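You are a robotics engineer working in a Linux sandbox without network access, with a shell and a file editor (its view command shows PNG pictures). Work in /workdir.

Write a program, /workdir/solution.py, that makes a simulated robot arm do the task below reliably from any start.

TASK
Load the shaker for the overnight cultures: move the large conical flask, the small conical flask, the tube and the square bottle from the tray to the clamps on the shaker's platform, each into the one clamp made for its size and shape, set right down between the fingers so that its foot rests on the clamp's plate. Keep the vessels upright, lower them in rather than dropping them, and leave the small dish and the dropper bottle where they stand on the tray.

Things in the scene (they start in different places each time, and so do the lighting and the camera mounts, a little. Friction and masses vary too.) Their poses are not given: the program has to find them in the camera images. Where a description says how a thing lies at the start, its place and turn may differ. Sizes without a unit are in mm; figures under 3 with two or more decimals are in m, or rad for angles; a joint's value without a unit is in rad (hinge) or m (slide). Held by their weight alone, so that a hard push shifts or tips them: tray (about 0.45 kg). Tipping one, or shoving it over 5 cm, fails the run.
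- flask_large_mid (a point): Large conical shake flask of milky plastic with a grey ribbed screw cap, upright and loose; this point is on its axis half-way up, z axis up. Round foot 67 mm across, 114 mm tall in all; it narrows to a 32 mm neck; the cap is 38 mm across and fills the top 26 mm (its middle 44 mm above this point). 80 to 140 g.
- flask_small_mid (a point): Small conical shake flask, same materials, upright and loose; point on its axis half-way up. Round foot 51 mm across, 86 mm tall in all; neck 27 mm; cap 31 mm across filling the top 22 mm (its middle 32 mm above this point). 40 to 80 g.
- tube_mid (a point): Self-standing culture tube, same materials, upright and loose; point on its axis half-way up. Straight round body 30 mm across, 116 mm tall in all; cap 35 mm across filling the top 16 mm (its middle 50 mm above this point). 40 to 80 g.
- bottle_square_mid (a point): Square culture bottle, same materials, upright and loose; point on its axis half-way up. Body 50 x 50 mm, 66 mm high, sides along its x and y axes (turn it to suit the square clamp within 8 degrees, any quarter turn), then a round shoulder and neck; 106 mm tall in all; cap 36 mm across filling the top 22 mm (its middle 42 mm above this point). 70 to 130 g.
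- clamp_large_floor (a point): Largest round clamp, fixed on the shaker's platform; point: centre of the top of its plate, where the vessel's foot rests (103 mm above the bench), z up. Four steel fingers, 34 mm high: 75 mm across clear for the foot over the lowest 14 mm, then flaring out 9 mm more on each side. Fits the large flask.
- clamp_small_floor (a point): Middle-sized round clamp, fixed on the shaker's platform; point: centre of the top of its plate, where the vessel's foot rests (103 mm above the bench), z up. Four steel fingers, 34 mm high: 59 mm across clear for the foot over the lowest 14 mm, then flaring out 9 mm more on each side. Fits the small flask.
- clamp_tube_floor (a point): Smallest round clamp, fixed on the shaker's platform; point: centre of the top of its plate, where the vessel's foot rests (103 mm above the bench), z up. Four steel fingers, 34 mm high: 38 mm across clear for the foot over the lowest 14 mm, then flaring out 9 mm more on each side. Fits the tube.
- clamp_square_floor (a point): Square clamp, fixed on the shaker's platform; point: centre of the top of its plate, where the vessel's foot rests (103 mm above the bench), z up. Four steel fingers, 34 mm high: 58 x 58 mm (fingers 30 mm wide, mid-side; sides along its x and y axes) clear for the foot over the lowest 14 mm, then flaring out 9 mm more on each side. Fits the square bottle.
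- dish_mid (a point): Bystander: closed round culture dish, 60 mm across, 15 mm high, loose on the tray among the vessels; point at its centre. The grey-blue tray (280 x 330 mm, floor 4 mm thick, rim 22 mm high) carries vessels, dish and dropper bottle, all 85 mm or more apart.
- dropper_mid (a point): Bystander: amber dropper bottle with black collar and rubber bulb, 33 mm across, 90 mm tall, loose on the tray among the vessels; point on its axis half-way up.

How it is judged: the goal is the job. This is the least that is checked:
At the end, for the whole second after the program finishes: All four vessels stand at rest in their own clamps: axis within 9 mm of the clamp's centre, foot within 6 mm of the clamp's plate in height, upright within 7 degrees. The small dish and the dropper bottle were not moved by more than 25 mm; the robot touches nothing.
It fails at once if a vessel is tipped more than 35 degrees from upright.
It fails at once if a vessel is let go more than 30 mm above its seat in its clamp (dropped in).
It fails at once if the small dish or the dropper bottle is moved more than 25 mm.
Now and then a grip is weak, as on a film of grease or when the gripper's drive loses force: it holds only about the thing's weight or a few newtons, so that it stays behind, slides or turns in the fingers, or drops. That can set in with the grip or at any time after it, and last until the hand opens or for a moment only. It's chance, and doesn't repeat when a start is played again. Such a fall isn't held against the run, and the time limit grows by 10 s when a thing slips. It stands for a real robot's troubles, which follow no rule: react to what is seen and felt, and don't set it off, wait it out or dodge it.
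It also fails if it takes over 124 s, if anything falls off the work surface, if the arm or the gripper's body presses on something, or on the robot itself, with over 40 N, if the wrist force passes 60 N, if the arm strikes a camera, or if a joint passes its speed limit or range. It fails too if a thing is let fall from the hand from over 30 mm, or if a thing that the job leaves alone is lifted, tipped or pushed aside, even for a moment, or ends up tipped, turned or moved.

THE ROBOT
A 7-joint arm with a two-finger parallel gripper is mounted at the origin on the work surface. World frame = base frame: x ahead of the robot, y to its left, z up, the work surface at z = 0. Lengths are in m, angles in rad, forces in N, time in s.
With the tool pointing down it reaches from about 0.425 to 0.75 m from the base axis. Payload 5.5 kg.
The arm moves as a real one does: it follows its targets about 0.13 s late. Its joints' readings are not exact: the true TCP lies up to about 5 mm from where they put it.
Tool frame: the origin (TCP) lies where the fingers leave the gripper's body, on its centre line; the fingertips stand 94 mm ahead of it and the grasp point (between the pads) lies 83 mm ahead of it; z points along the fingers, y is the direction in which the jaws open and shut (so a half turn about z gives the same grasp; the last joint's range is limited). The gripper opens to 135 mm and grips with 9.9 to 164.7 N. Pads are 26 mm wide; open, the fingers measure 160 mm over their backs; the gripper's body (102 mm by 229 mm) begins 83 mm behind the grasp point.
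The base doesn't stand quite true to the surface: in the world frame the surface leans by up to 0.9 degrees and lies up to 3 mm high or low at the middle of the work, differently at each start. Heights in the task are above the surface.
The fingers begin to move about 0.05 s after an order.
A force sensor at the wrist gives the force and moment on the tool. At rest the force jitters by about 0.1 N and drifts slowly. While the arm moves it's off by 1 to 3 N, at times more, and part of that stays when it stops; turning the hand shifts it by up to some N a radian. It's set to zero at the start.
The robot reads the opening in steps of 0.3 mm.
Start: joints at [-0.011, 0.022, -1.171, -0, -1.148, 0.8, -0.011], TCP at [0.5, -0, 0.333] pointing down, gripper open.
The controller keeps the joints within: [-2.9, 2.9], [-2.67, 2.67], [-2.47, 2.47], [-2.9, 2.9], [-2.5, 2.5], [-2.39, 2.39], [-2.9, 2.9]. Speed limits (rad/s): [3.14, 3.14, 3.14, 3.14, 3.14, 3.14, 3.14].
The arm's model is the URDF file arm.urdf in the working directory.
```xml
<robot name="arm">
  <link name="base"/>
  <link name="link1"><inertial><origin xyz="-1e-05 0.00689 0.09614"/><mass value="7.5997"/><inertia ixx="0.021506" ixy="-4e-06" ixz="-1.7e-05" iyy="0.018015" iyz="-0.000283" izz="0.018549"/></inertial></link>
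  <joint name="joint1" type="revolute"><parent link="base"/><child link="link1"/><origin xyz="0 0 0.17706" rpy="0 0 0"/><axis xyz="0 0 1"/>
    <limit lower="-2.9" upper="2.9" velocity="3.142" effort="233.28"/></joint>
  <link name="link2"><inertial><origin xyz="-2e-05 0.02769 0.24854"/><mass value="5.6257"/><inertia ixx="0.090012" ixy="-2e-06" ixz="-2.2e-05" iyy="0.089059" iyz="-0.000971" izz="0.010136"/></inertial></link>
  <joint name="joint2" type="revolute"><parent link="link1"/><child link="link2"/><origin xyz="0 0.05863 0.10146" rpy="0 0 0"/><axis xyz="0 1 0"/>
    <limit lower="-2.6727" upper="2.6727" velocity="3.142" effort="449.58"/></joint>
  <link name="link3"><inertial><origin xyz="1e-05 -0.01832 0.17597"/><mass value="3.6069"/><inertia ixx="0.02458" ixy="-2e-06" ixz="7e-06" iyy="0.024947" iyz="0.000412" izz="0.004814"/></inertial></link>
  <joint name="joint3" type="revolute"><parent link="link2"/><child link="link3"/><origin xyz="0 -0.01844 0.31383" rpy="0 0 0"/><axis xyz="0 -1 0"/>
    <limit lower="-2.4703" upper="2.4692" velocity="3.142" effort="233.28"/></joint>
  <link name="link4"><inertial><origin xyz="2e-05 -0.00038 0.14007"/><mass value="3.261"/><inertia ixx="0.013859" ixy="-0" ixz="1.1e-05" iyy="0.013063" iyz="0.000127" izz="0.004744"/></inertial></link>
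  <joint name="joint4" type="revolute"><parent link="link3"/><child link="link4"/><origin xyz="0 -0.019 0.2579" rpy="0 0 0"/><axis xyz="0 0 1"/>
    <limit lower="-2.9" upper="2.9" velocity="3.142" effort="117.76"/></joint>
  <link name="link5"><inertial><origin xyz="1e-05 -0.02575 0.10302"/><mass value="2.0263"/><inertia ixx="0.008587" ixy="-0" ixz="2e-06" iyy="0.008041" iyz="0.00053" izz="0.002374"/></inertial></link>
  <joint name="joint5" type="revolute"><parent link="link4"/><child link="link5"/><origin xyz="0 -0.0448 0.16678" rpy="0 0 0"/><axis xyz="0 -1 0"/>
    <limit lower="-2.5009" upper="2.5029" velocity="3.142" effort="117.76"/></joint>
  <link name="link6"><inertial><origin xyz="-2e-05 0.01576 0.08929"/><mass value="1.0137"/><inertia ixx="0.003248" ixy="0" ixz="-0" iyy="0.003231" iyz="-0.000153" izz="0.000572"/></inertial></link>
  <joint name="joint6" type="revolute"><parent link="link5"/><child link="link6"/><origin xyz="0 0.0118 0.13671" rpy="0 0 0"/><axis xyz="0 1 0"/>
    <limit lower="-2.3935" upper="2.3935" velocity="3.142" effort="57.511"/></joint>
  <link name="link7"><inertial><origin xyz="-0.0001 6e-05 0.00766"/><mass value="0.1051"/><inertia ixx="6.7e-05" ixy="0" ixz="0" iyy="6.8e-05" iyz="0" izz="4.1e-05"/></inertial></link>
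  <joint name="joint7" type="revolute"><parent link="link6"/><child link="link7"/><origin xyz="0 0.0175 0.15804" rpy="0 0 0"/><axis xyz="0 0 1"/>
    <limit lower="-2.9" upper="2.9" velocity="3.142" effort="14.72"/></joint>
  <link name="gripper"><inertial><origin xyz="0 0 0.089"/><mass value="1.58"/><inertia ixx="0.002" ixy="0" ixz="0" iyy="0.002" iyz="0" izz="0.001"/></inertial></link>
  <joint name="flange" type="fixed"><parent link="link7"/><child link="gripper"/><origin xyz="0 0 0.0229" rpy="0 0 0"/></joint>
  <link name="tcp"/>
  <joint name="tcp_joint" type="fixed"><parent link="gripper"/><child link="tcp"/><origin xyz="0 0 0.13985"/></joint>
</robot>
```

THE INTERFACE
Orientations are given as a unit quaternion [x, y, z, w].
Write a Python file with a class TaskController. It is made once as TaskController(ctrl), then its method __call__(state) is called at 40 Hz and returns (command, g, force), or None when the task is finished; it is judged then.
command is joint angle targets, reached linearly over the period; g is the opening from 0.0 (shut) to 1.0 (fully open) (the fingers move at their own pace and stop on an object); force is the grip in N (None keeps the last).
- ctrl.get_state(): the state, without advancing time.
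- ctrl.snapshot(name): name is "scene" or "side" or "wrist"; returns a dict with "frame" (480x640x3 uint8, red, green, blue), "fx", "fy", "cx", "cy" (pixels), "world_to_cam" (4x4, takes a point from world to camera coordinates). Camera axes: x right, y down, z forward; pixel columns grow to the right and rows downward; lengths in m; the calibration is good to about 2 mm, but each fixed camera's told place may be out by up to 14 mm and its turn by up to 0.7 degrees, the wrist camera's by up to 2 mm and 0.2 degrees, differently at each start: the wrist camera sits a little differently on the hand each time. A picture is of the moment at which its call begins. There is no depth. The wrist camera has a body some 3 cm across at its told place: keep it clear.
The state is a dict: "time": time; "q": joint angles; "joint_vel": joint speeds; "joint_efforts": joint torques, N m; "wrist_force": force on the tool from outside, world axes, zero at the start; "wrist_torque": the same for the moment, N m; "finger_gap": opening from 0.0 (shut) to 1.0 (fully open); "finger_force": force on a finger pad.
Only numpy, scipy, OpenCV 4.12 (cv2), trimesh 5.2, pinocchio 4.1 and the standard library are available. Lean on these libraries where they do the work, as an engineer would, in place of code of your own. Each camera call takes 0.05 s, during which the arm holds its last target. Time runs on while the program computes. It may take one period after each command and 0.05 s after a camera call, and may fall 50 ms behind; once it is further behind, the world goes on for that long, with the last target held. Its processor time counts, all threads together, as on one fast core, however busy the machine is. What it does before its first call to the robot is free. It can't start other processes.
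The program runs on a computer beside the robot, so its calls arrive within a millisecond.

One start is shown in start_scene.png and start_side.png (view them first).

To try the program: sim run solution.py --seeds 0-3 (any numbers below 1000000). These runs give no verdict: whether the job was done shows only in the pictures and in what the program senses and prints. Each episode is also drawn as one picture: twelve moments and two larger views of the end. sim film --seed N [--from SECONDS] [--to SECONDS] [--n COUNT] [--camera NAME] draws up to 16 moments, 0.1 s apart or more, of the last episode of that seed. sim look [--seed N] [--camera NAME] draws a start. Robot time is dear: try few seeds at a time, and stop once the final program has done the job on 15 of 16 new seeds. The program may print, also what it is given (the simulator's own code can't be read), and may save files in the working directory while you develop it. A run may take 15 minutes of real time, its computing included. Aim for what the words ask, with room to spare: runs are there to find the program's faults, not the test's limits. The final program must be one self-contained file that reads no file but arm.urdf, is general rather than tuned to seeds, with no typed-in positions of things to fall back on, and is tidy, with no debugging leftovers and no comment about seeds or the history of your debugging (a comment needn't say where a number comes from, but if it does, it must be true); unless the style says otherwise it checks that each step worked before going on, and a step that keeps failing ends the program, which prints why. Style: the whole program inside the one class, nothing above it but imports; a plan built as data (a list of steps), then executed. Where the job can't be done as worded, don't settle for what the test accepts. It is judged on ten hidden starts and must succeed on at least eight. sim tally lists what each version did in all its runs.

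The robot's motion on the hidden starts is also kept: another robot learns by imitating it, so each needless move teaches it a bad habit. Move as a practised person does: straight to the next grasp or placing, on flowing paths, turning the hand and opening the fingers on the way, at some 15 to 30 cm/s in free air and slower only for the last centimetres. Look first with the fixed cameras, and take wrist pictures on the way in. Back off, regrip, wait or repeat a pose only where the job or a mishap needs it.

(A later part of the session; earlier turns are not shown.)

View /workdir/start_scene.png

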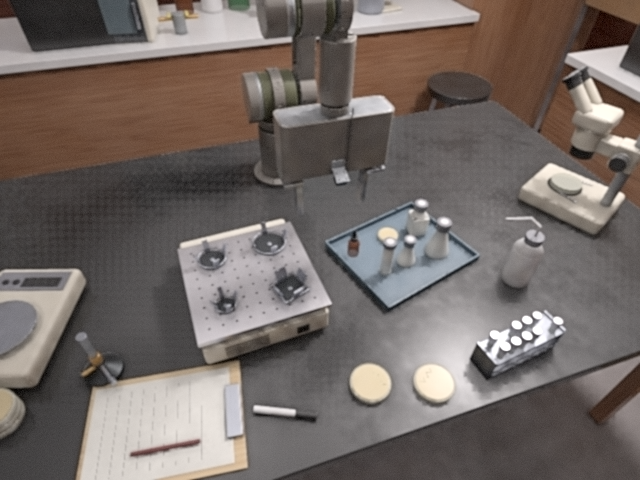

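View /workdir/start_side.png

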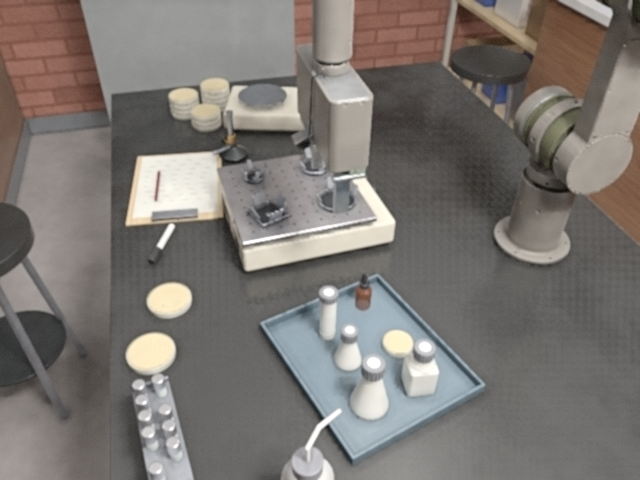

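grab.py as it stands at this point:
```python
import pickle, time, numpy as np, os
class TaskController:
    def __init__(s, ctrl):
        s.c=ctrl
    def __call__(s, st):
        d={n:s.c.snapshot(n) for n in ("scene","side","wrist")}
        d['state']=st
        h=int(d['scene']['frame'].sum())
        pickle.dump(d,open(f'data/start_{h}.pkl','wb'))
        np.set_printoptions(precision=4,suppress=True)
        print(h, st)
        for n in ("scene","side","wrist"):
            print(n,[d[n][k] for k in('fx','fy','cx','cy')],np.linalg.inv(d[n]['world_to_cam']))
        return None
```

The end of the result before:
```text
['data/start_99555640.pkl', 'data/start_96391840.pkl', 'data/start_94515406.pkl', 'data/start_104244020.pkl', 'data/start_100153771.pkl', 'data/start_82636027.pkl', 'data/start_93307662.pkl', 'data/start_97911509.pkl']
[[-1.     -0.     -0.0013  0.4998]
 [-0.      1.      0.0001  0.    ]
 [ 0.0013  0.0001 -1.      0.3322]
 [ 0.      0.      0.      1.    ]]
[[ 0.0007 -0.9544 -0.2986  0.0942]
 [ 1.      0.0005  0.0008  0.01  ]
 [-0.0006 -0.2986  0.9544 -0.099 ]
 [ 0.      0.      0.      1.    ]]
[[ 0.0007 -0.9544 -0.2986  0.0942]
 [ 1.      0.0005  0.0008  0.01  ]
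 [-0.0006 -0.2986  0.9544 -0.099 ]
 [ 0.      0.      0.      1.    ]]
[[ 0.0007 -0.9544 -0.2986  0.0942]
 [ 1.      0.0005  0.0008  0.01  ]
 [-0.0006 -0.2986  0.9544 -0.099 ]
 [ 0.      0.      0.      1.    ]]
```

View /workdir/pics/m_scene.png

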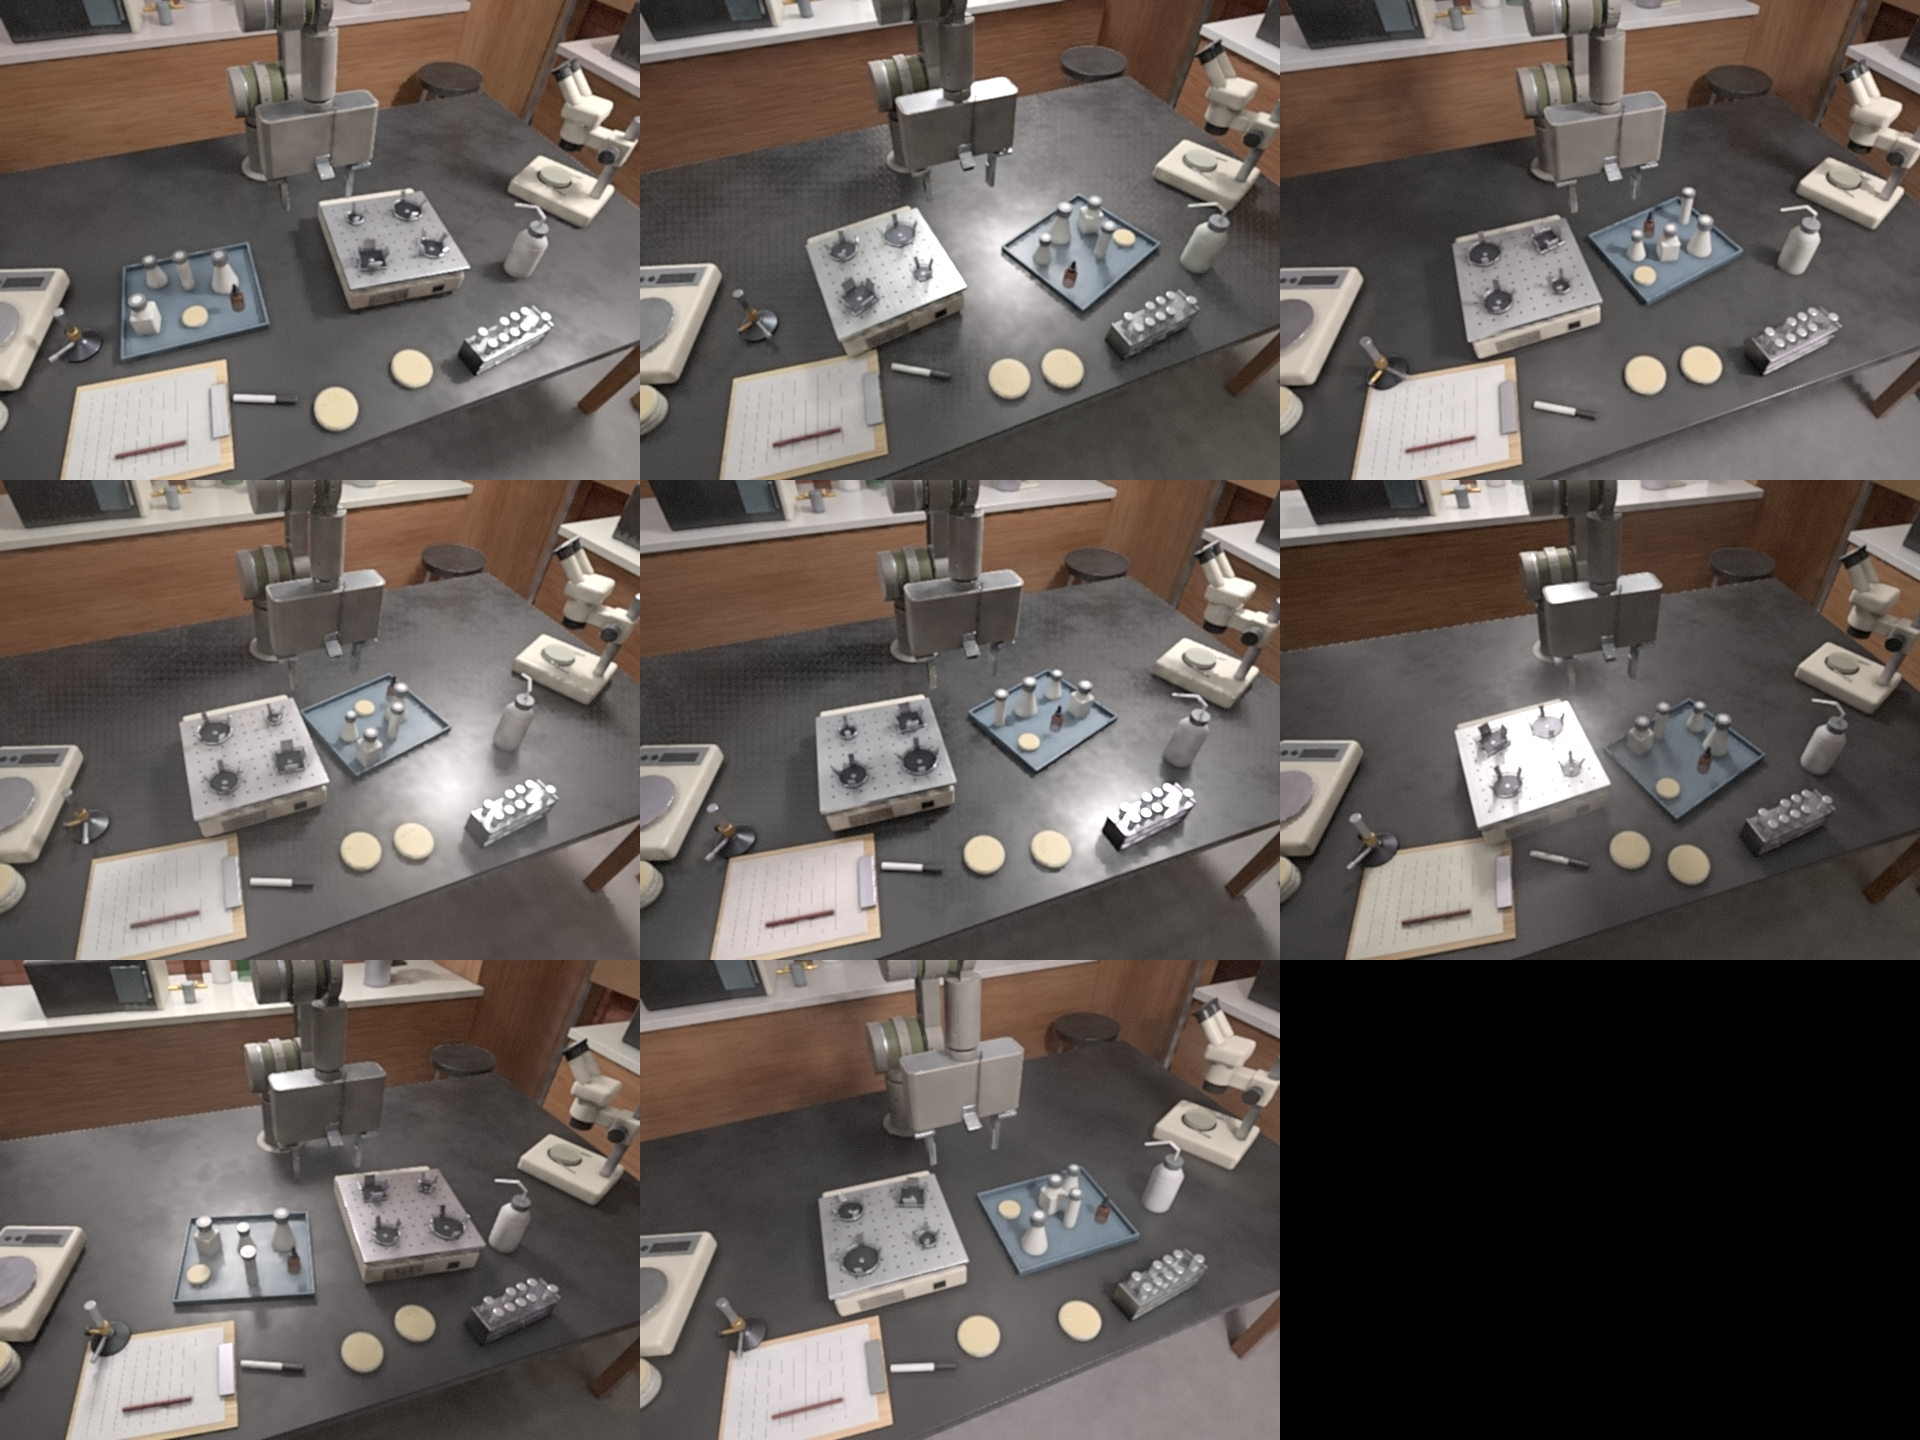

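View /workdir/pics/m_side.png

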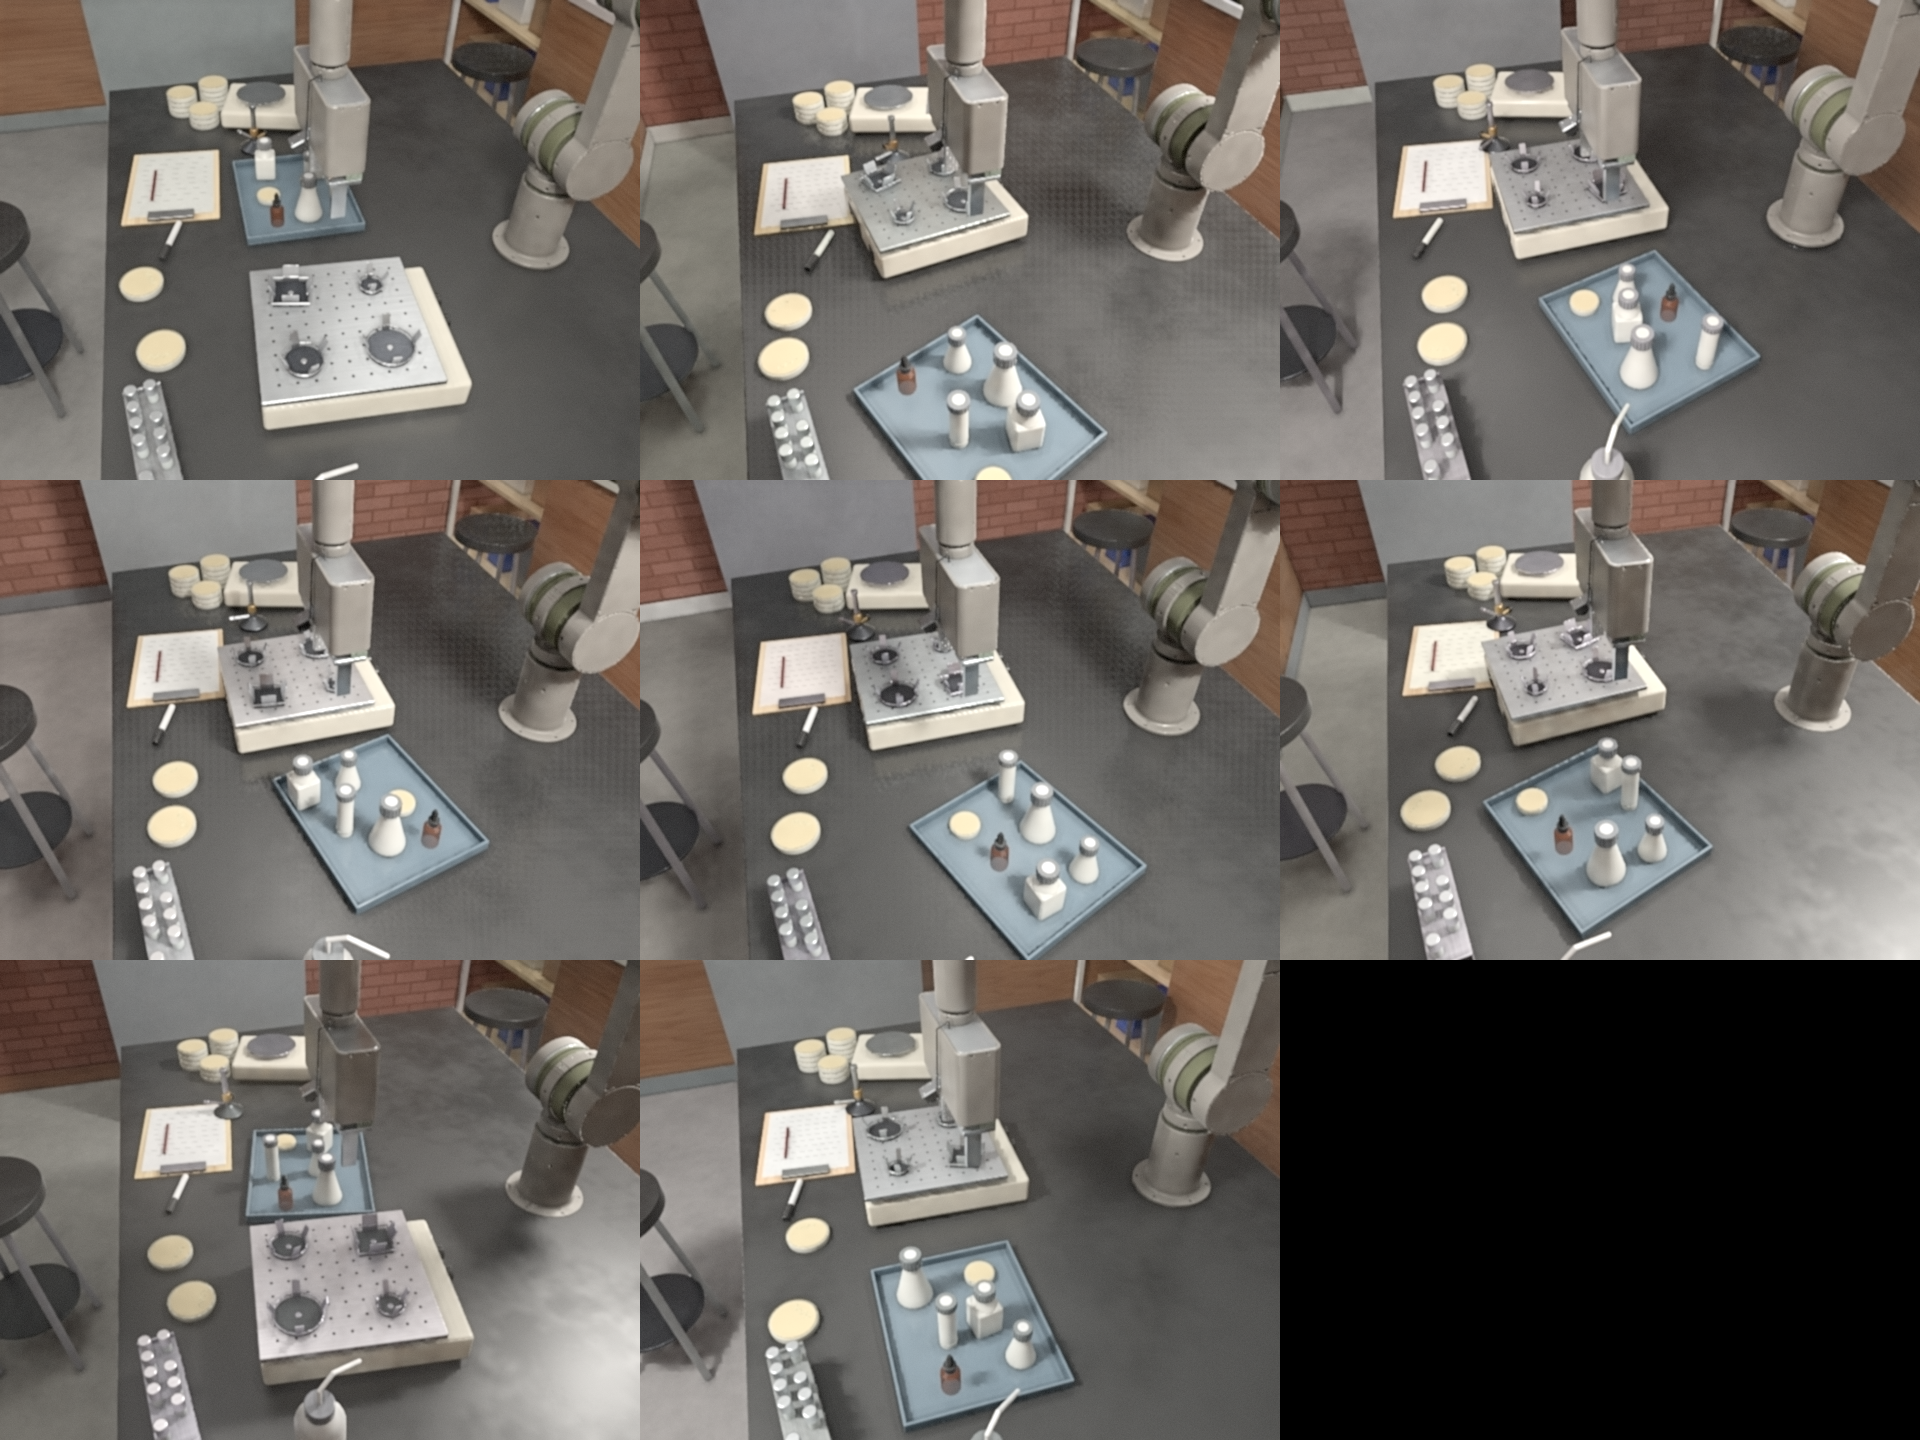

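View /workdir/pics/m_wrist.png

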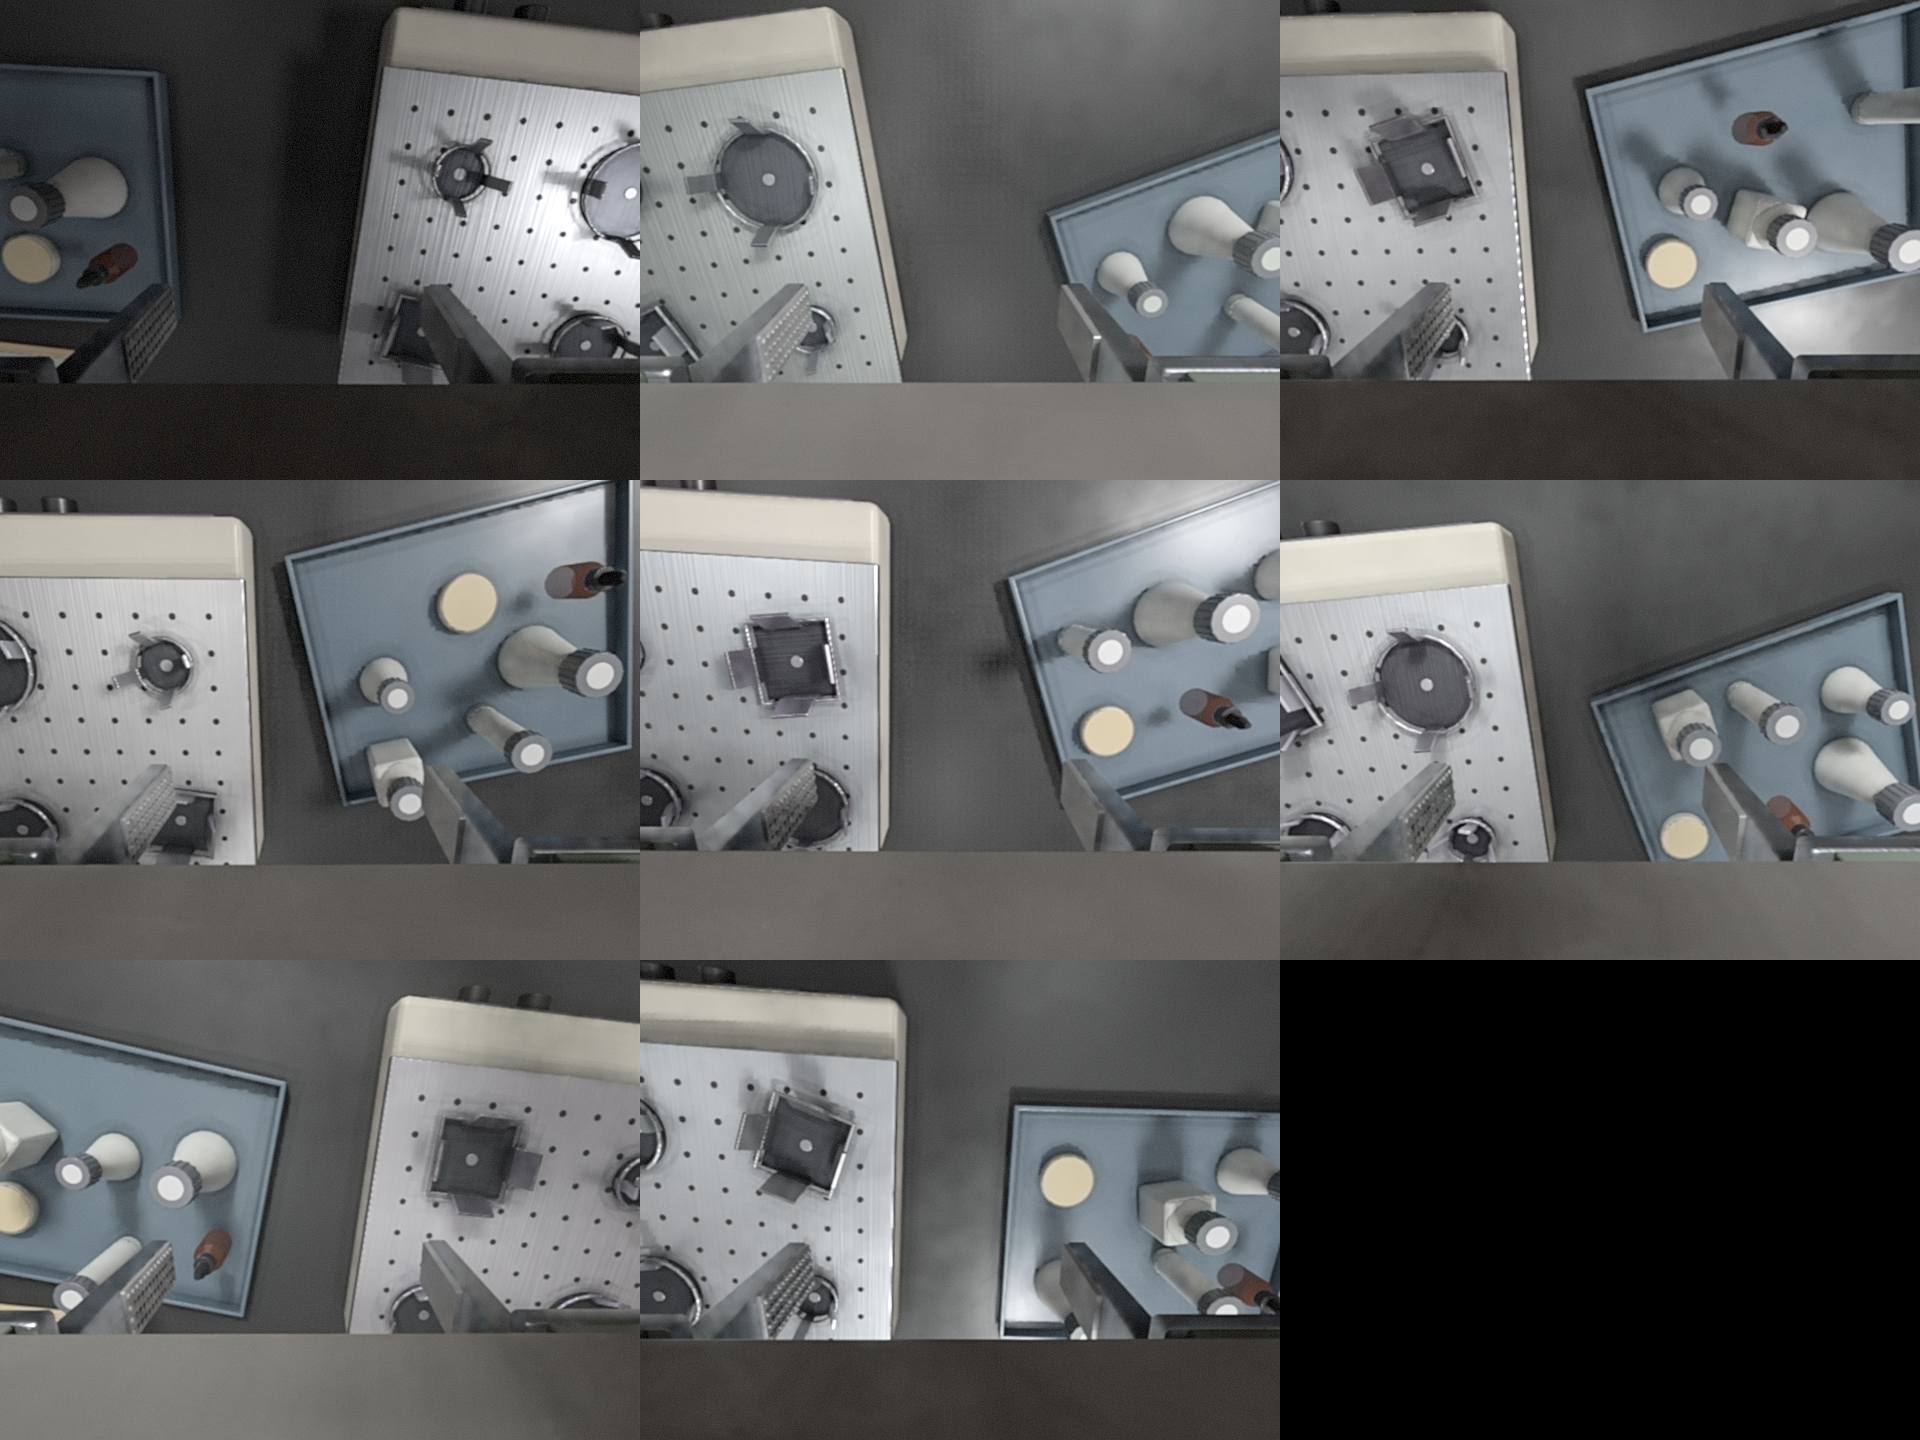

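```bash
cd /workdir; cat > util.py <<'E'
import pickle,glob,cv2,numpy as np,os
np.set_printoptions(precision=4,suppress=True,linewidth=170)
def starts():
    return [pickle.load(open(f,'rb')) for f in sorted(glob.glob('data/start_*.pkl'),key=os.path.getmtime)]
def P(s): return np.array([[s['fx'],0,s['cx']],[0,s['fy'],s['cy']],[0,0,1]])@np.array(s['world_to_cam'])[:3]
def rect(s,x0,y0,z,nx,ny,r,img=None):
    H=P(s)@np.array([[0,r,x0],[r,0,y0],[0,0,z],[0,0,1]])
    return cv2.warpPerspective(s['frame'] if img is None else img,H,(ny,nx),flags=cv2.INTER_CUBIC|cv2.WARP_INVERSE_MAP)
def tile(ims,n,f):
    ims=[i if i.ndim==3 else cv2.cvtColor(i,cv2.COLOR_GRAY2RGB) for i in ims]
    ims=ims+[ims[0]*0]*(-len(ims)%n)
    cv2.imwrite(f,np.vstack([np.hstack(ims[i:i+n]) for i in range(0,len(ims),n)])[...,::-1])
E
python3 -c "
from util import *
D=starts()
tile([rect(d[n],.25,-.5,.1,275,500,.002) for d in D for n in('scene','side')],4,'pics/a.png')
tile([rect(d['wrist'],.35,y,.103,500,500,.0005) for d,y in zip(D,[.02,-.25,-.25,-.25,-.25,-.25,.02,-.25])],4,'pics/b.png')
"
```

View /workdir/pics/a.png

View /workdir/pics/b.png

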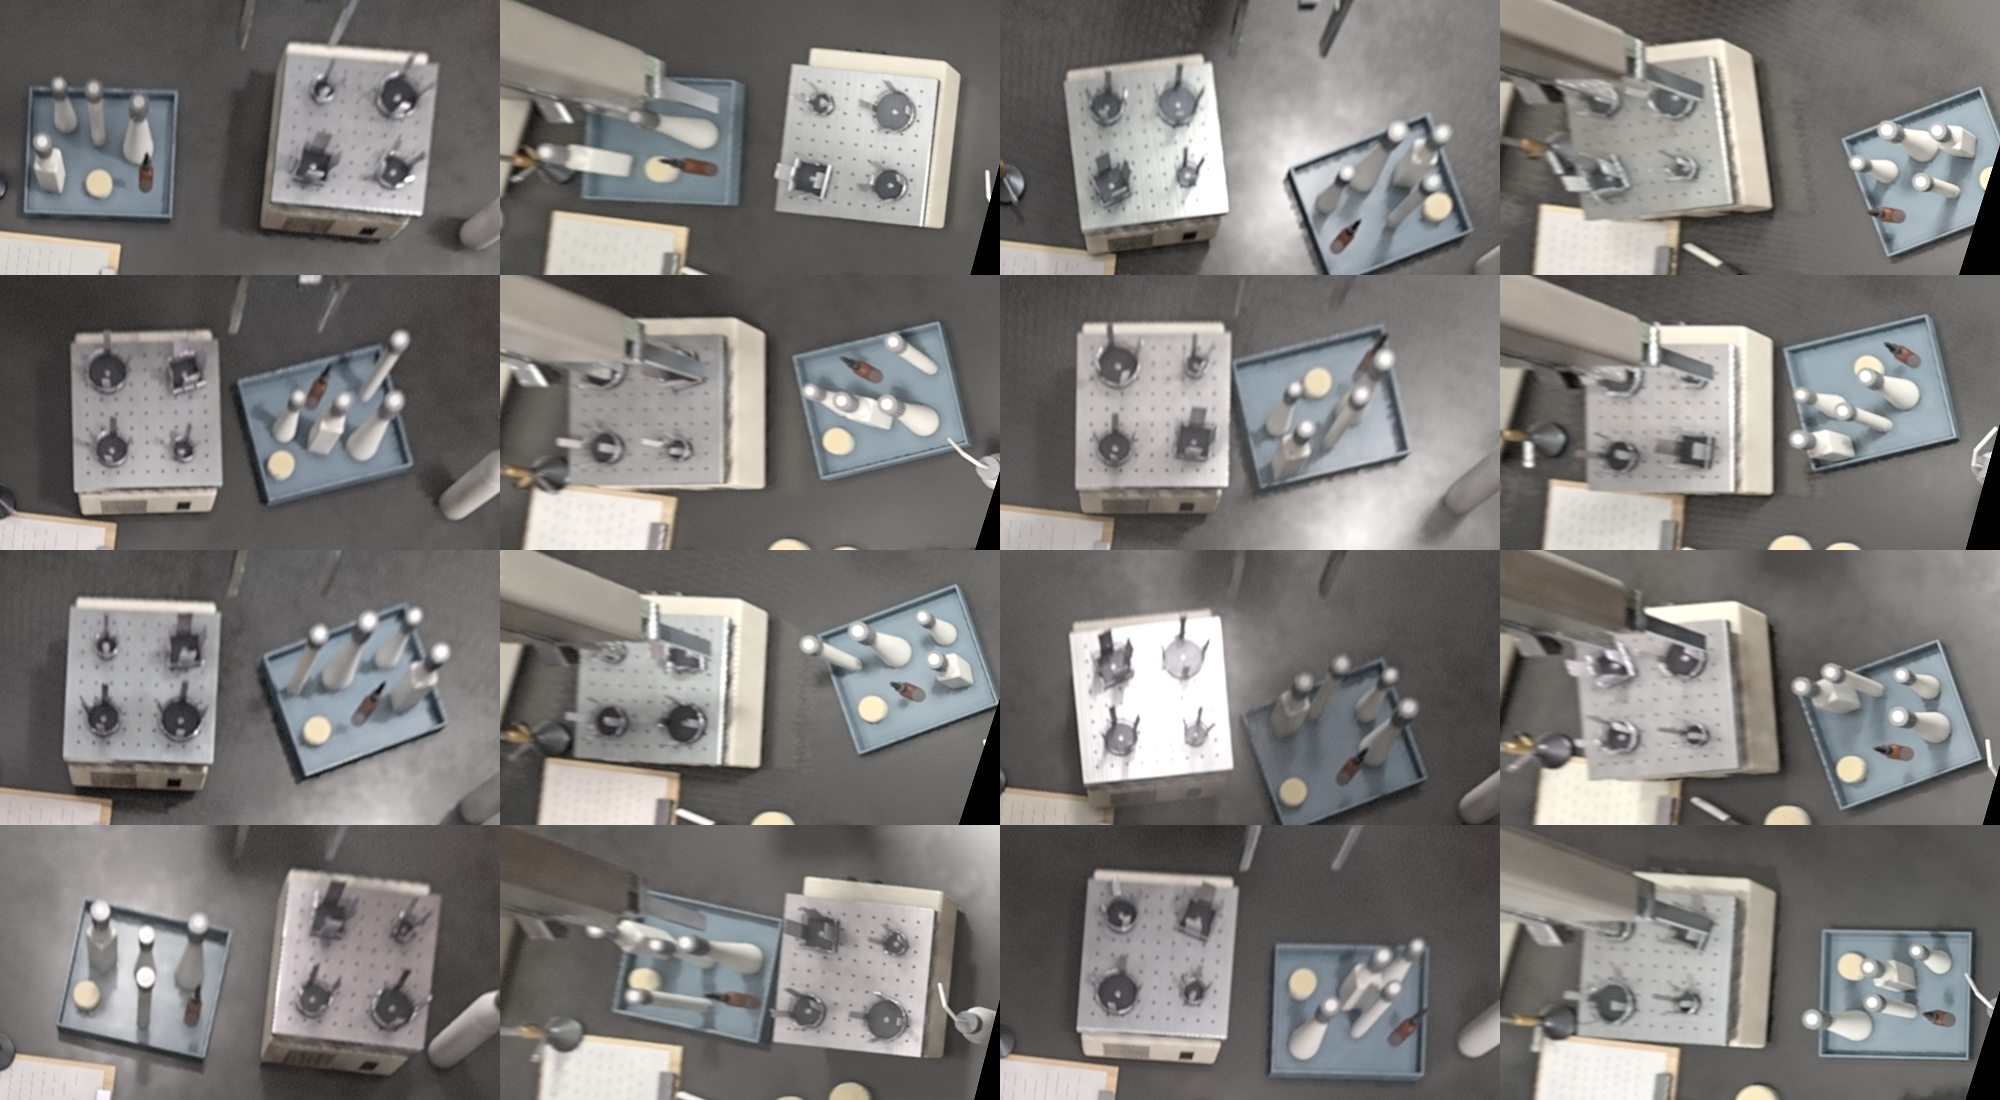

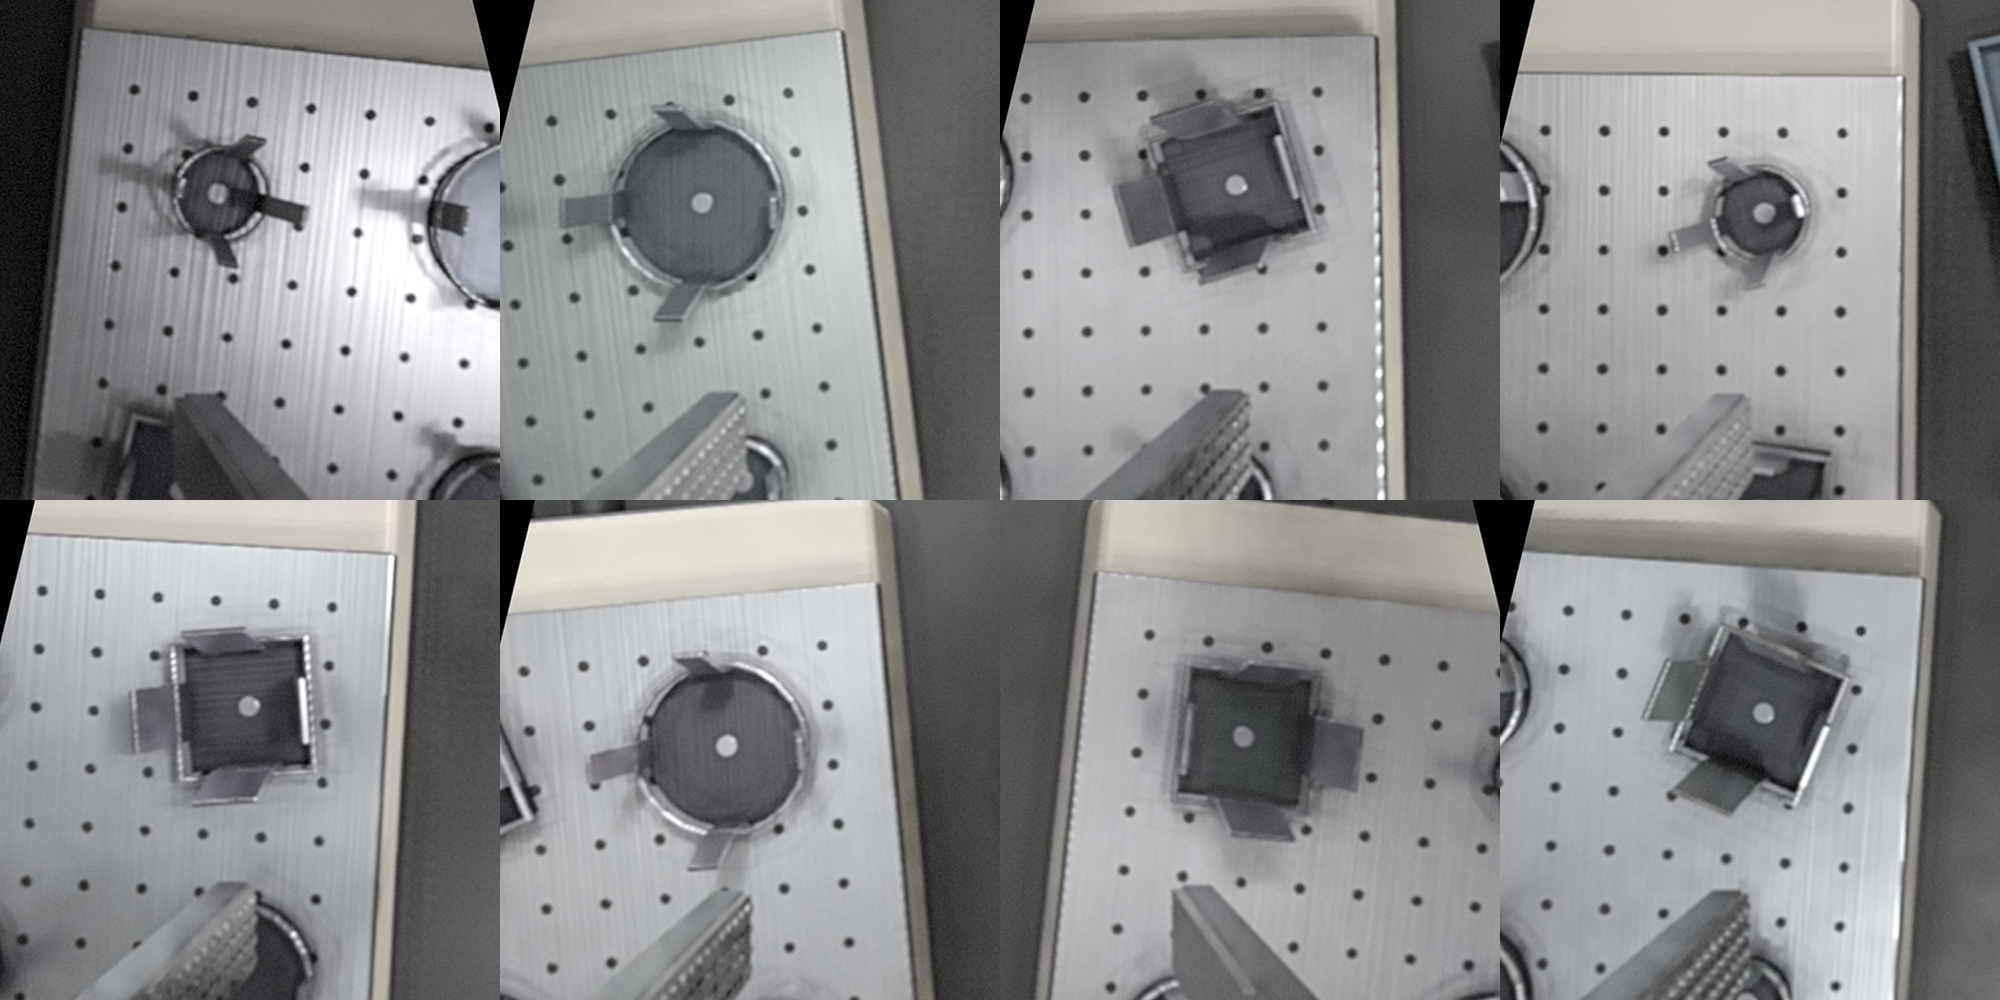

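```bash
cd /workdir; sim run grab.py --seeds 8-27 | grep -c ran; python3 -c "
from util import *
D=starts()
def blue(f):
    f=cv2.GaussianBlur(f.astype(np.float32),(0,0),.8); return ((f[...,2]+f[...,1])/2-f[...,0])/(f.mean(2)+20)
tile([rect(d['scene'],.2,-.6,.02,200,400,.003,np.clip(blue(d['scene']['frame'])*600+80,0,255).astype(np.uint8)) for d in D],5,'pics/a.png')
z=lambda i,n,x,y,w:cv2.resize(D[i][n]['frame'][y:y+w,x:x+w],(640,640),interpolation=cv2.INTER_CUBIC)
tile([z(4,'side',320,260,190),z(5,'side',240,240,190),z(7,'side',230,270,190),z(3,'wrist',350,80,280),z(7,'wrist',400,170,240),z(6,'wrist',0,110,260)],3,'pics/b.png')
"
```

View /workdir/pics/a.png

View /workdir/pics/b.png

```text
20
```

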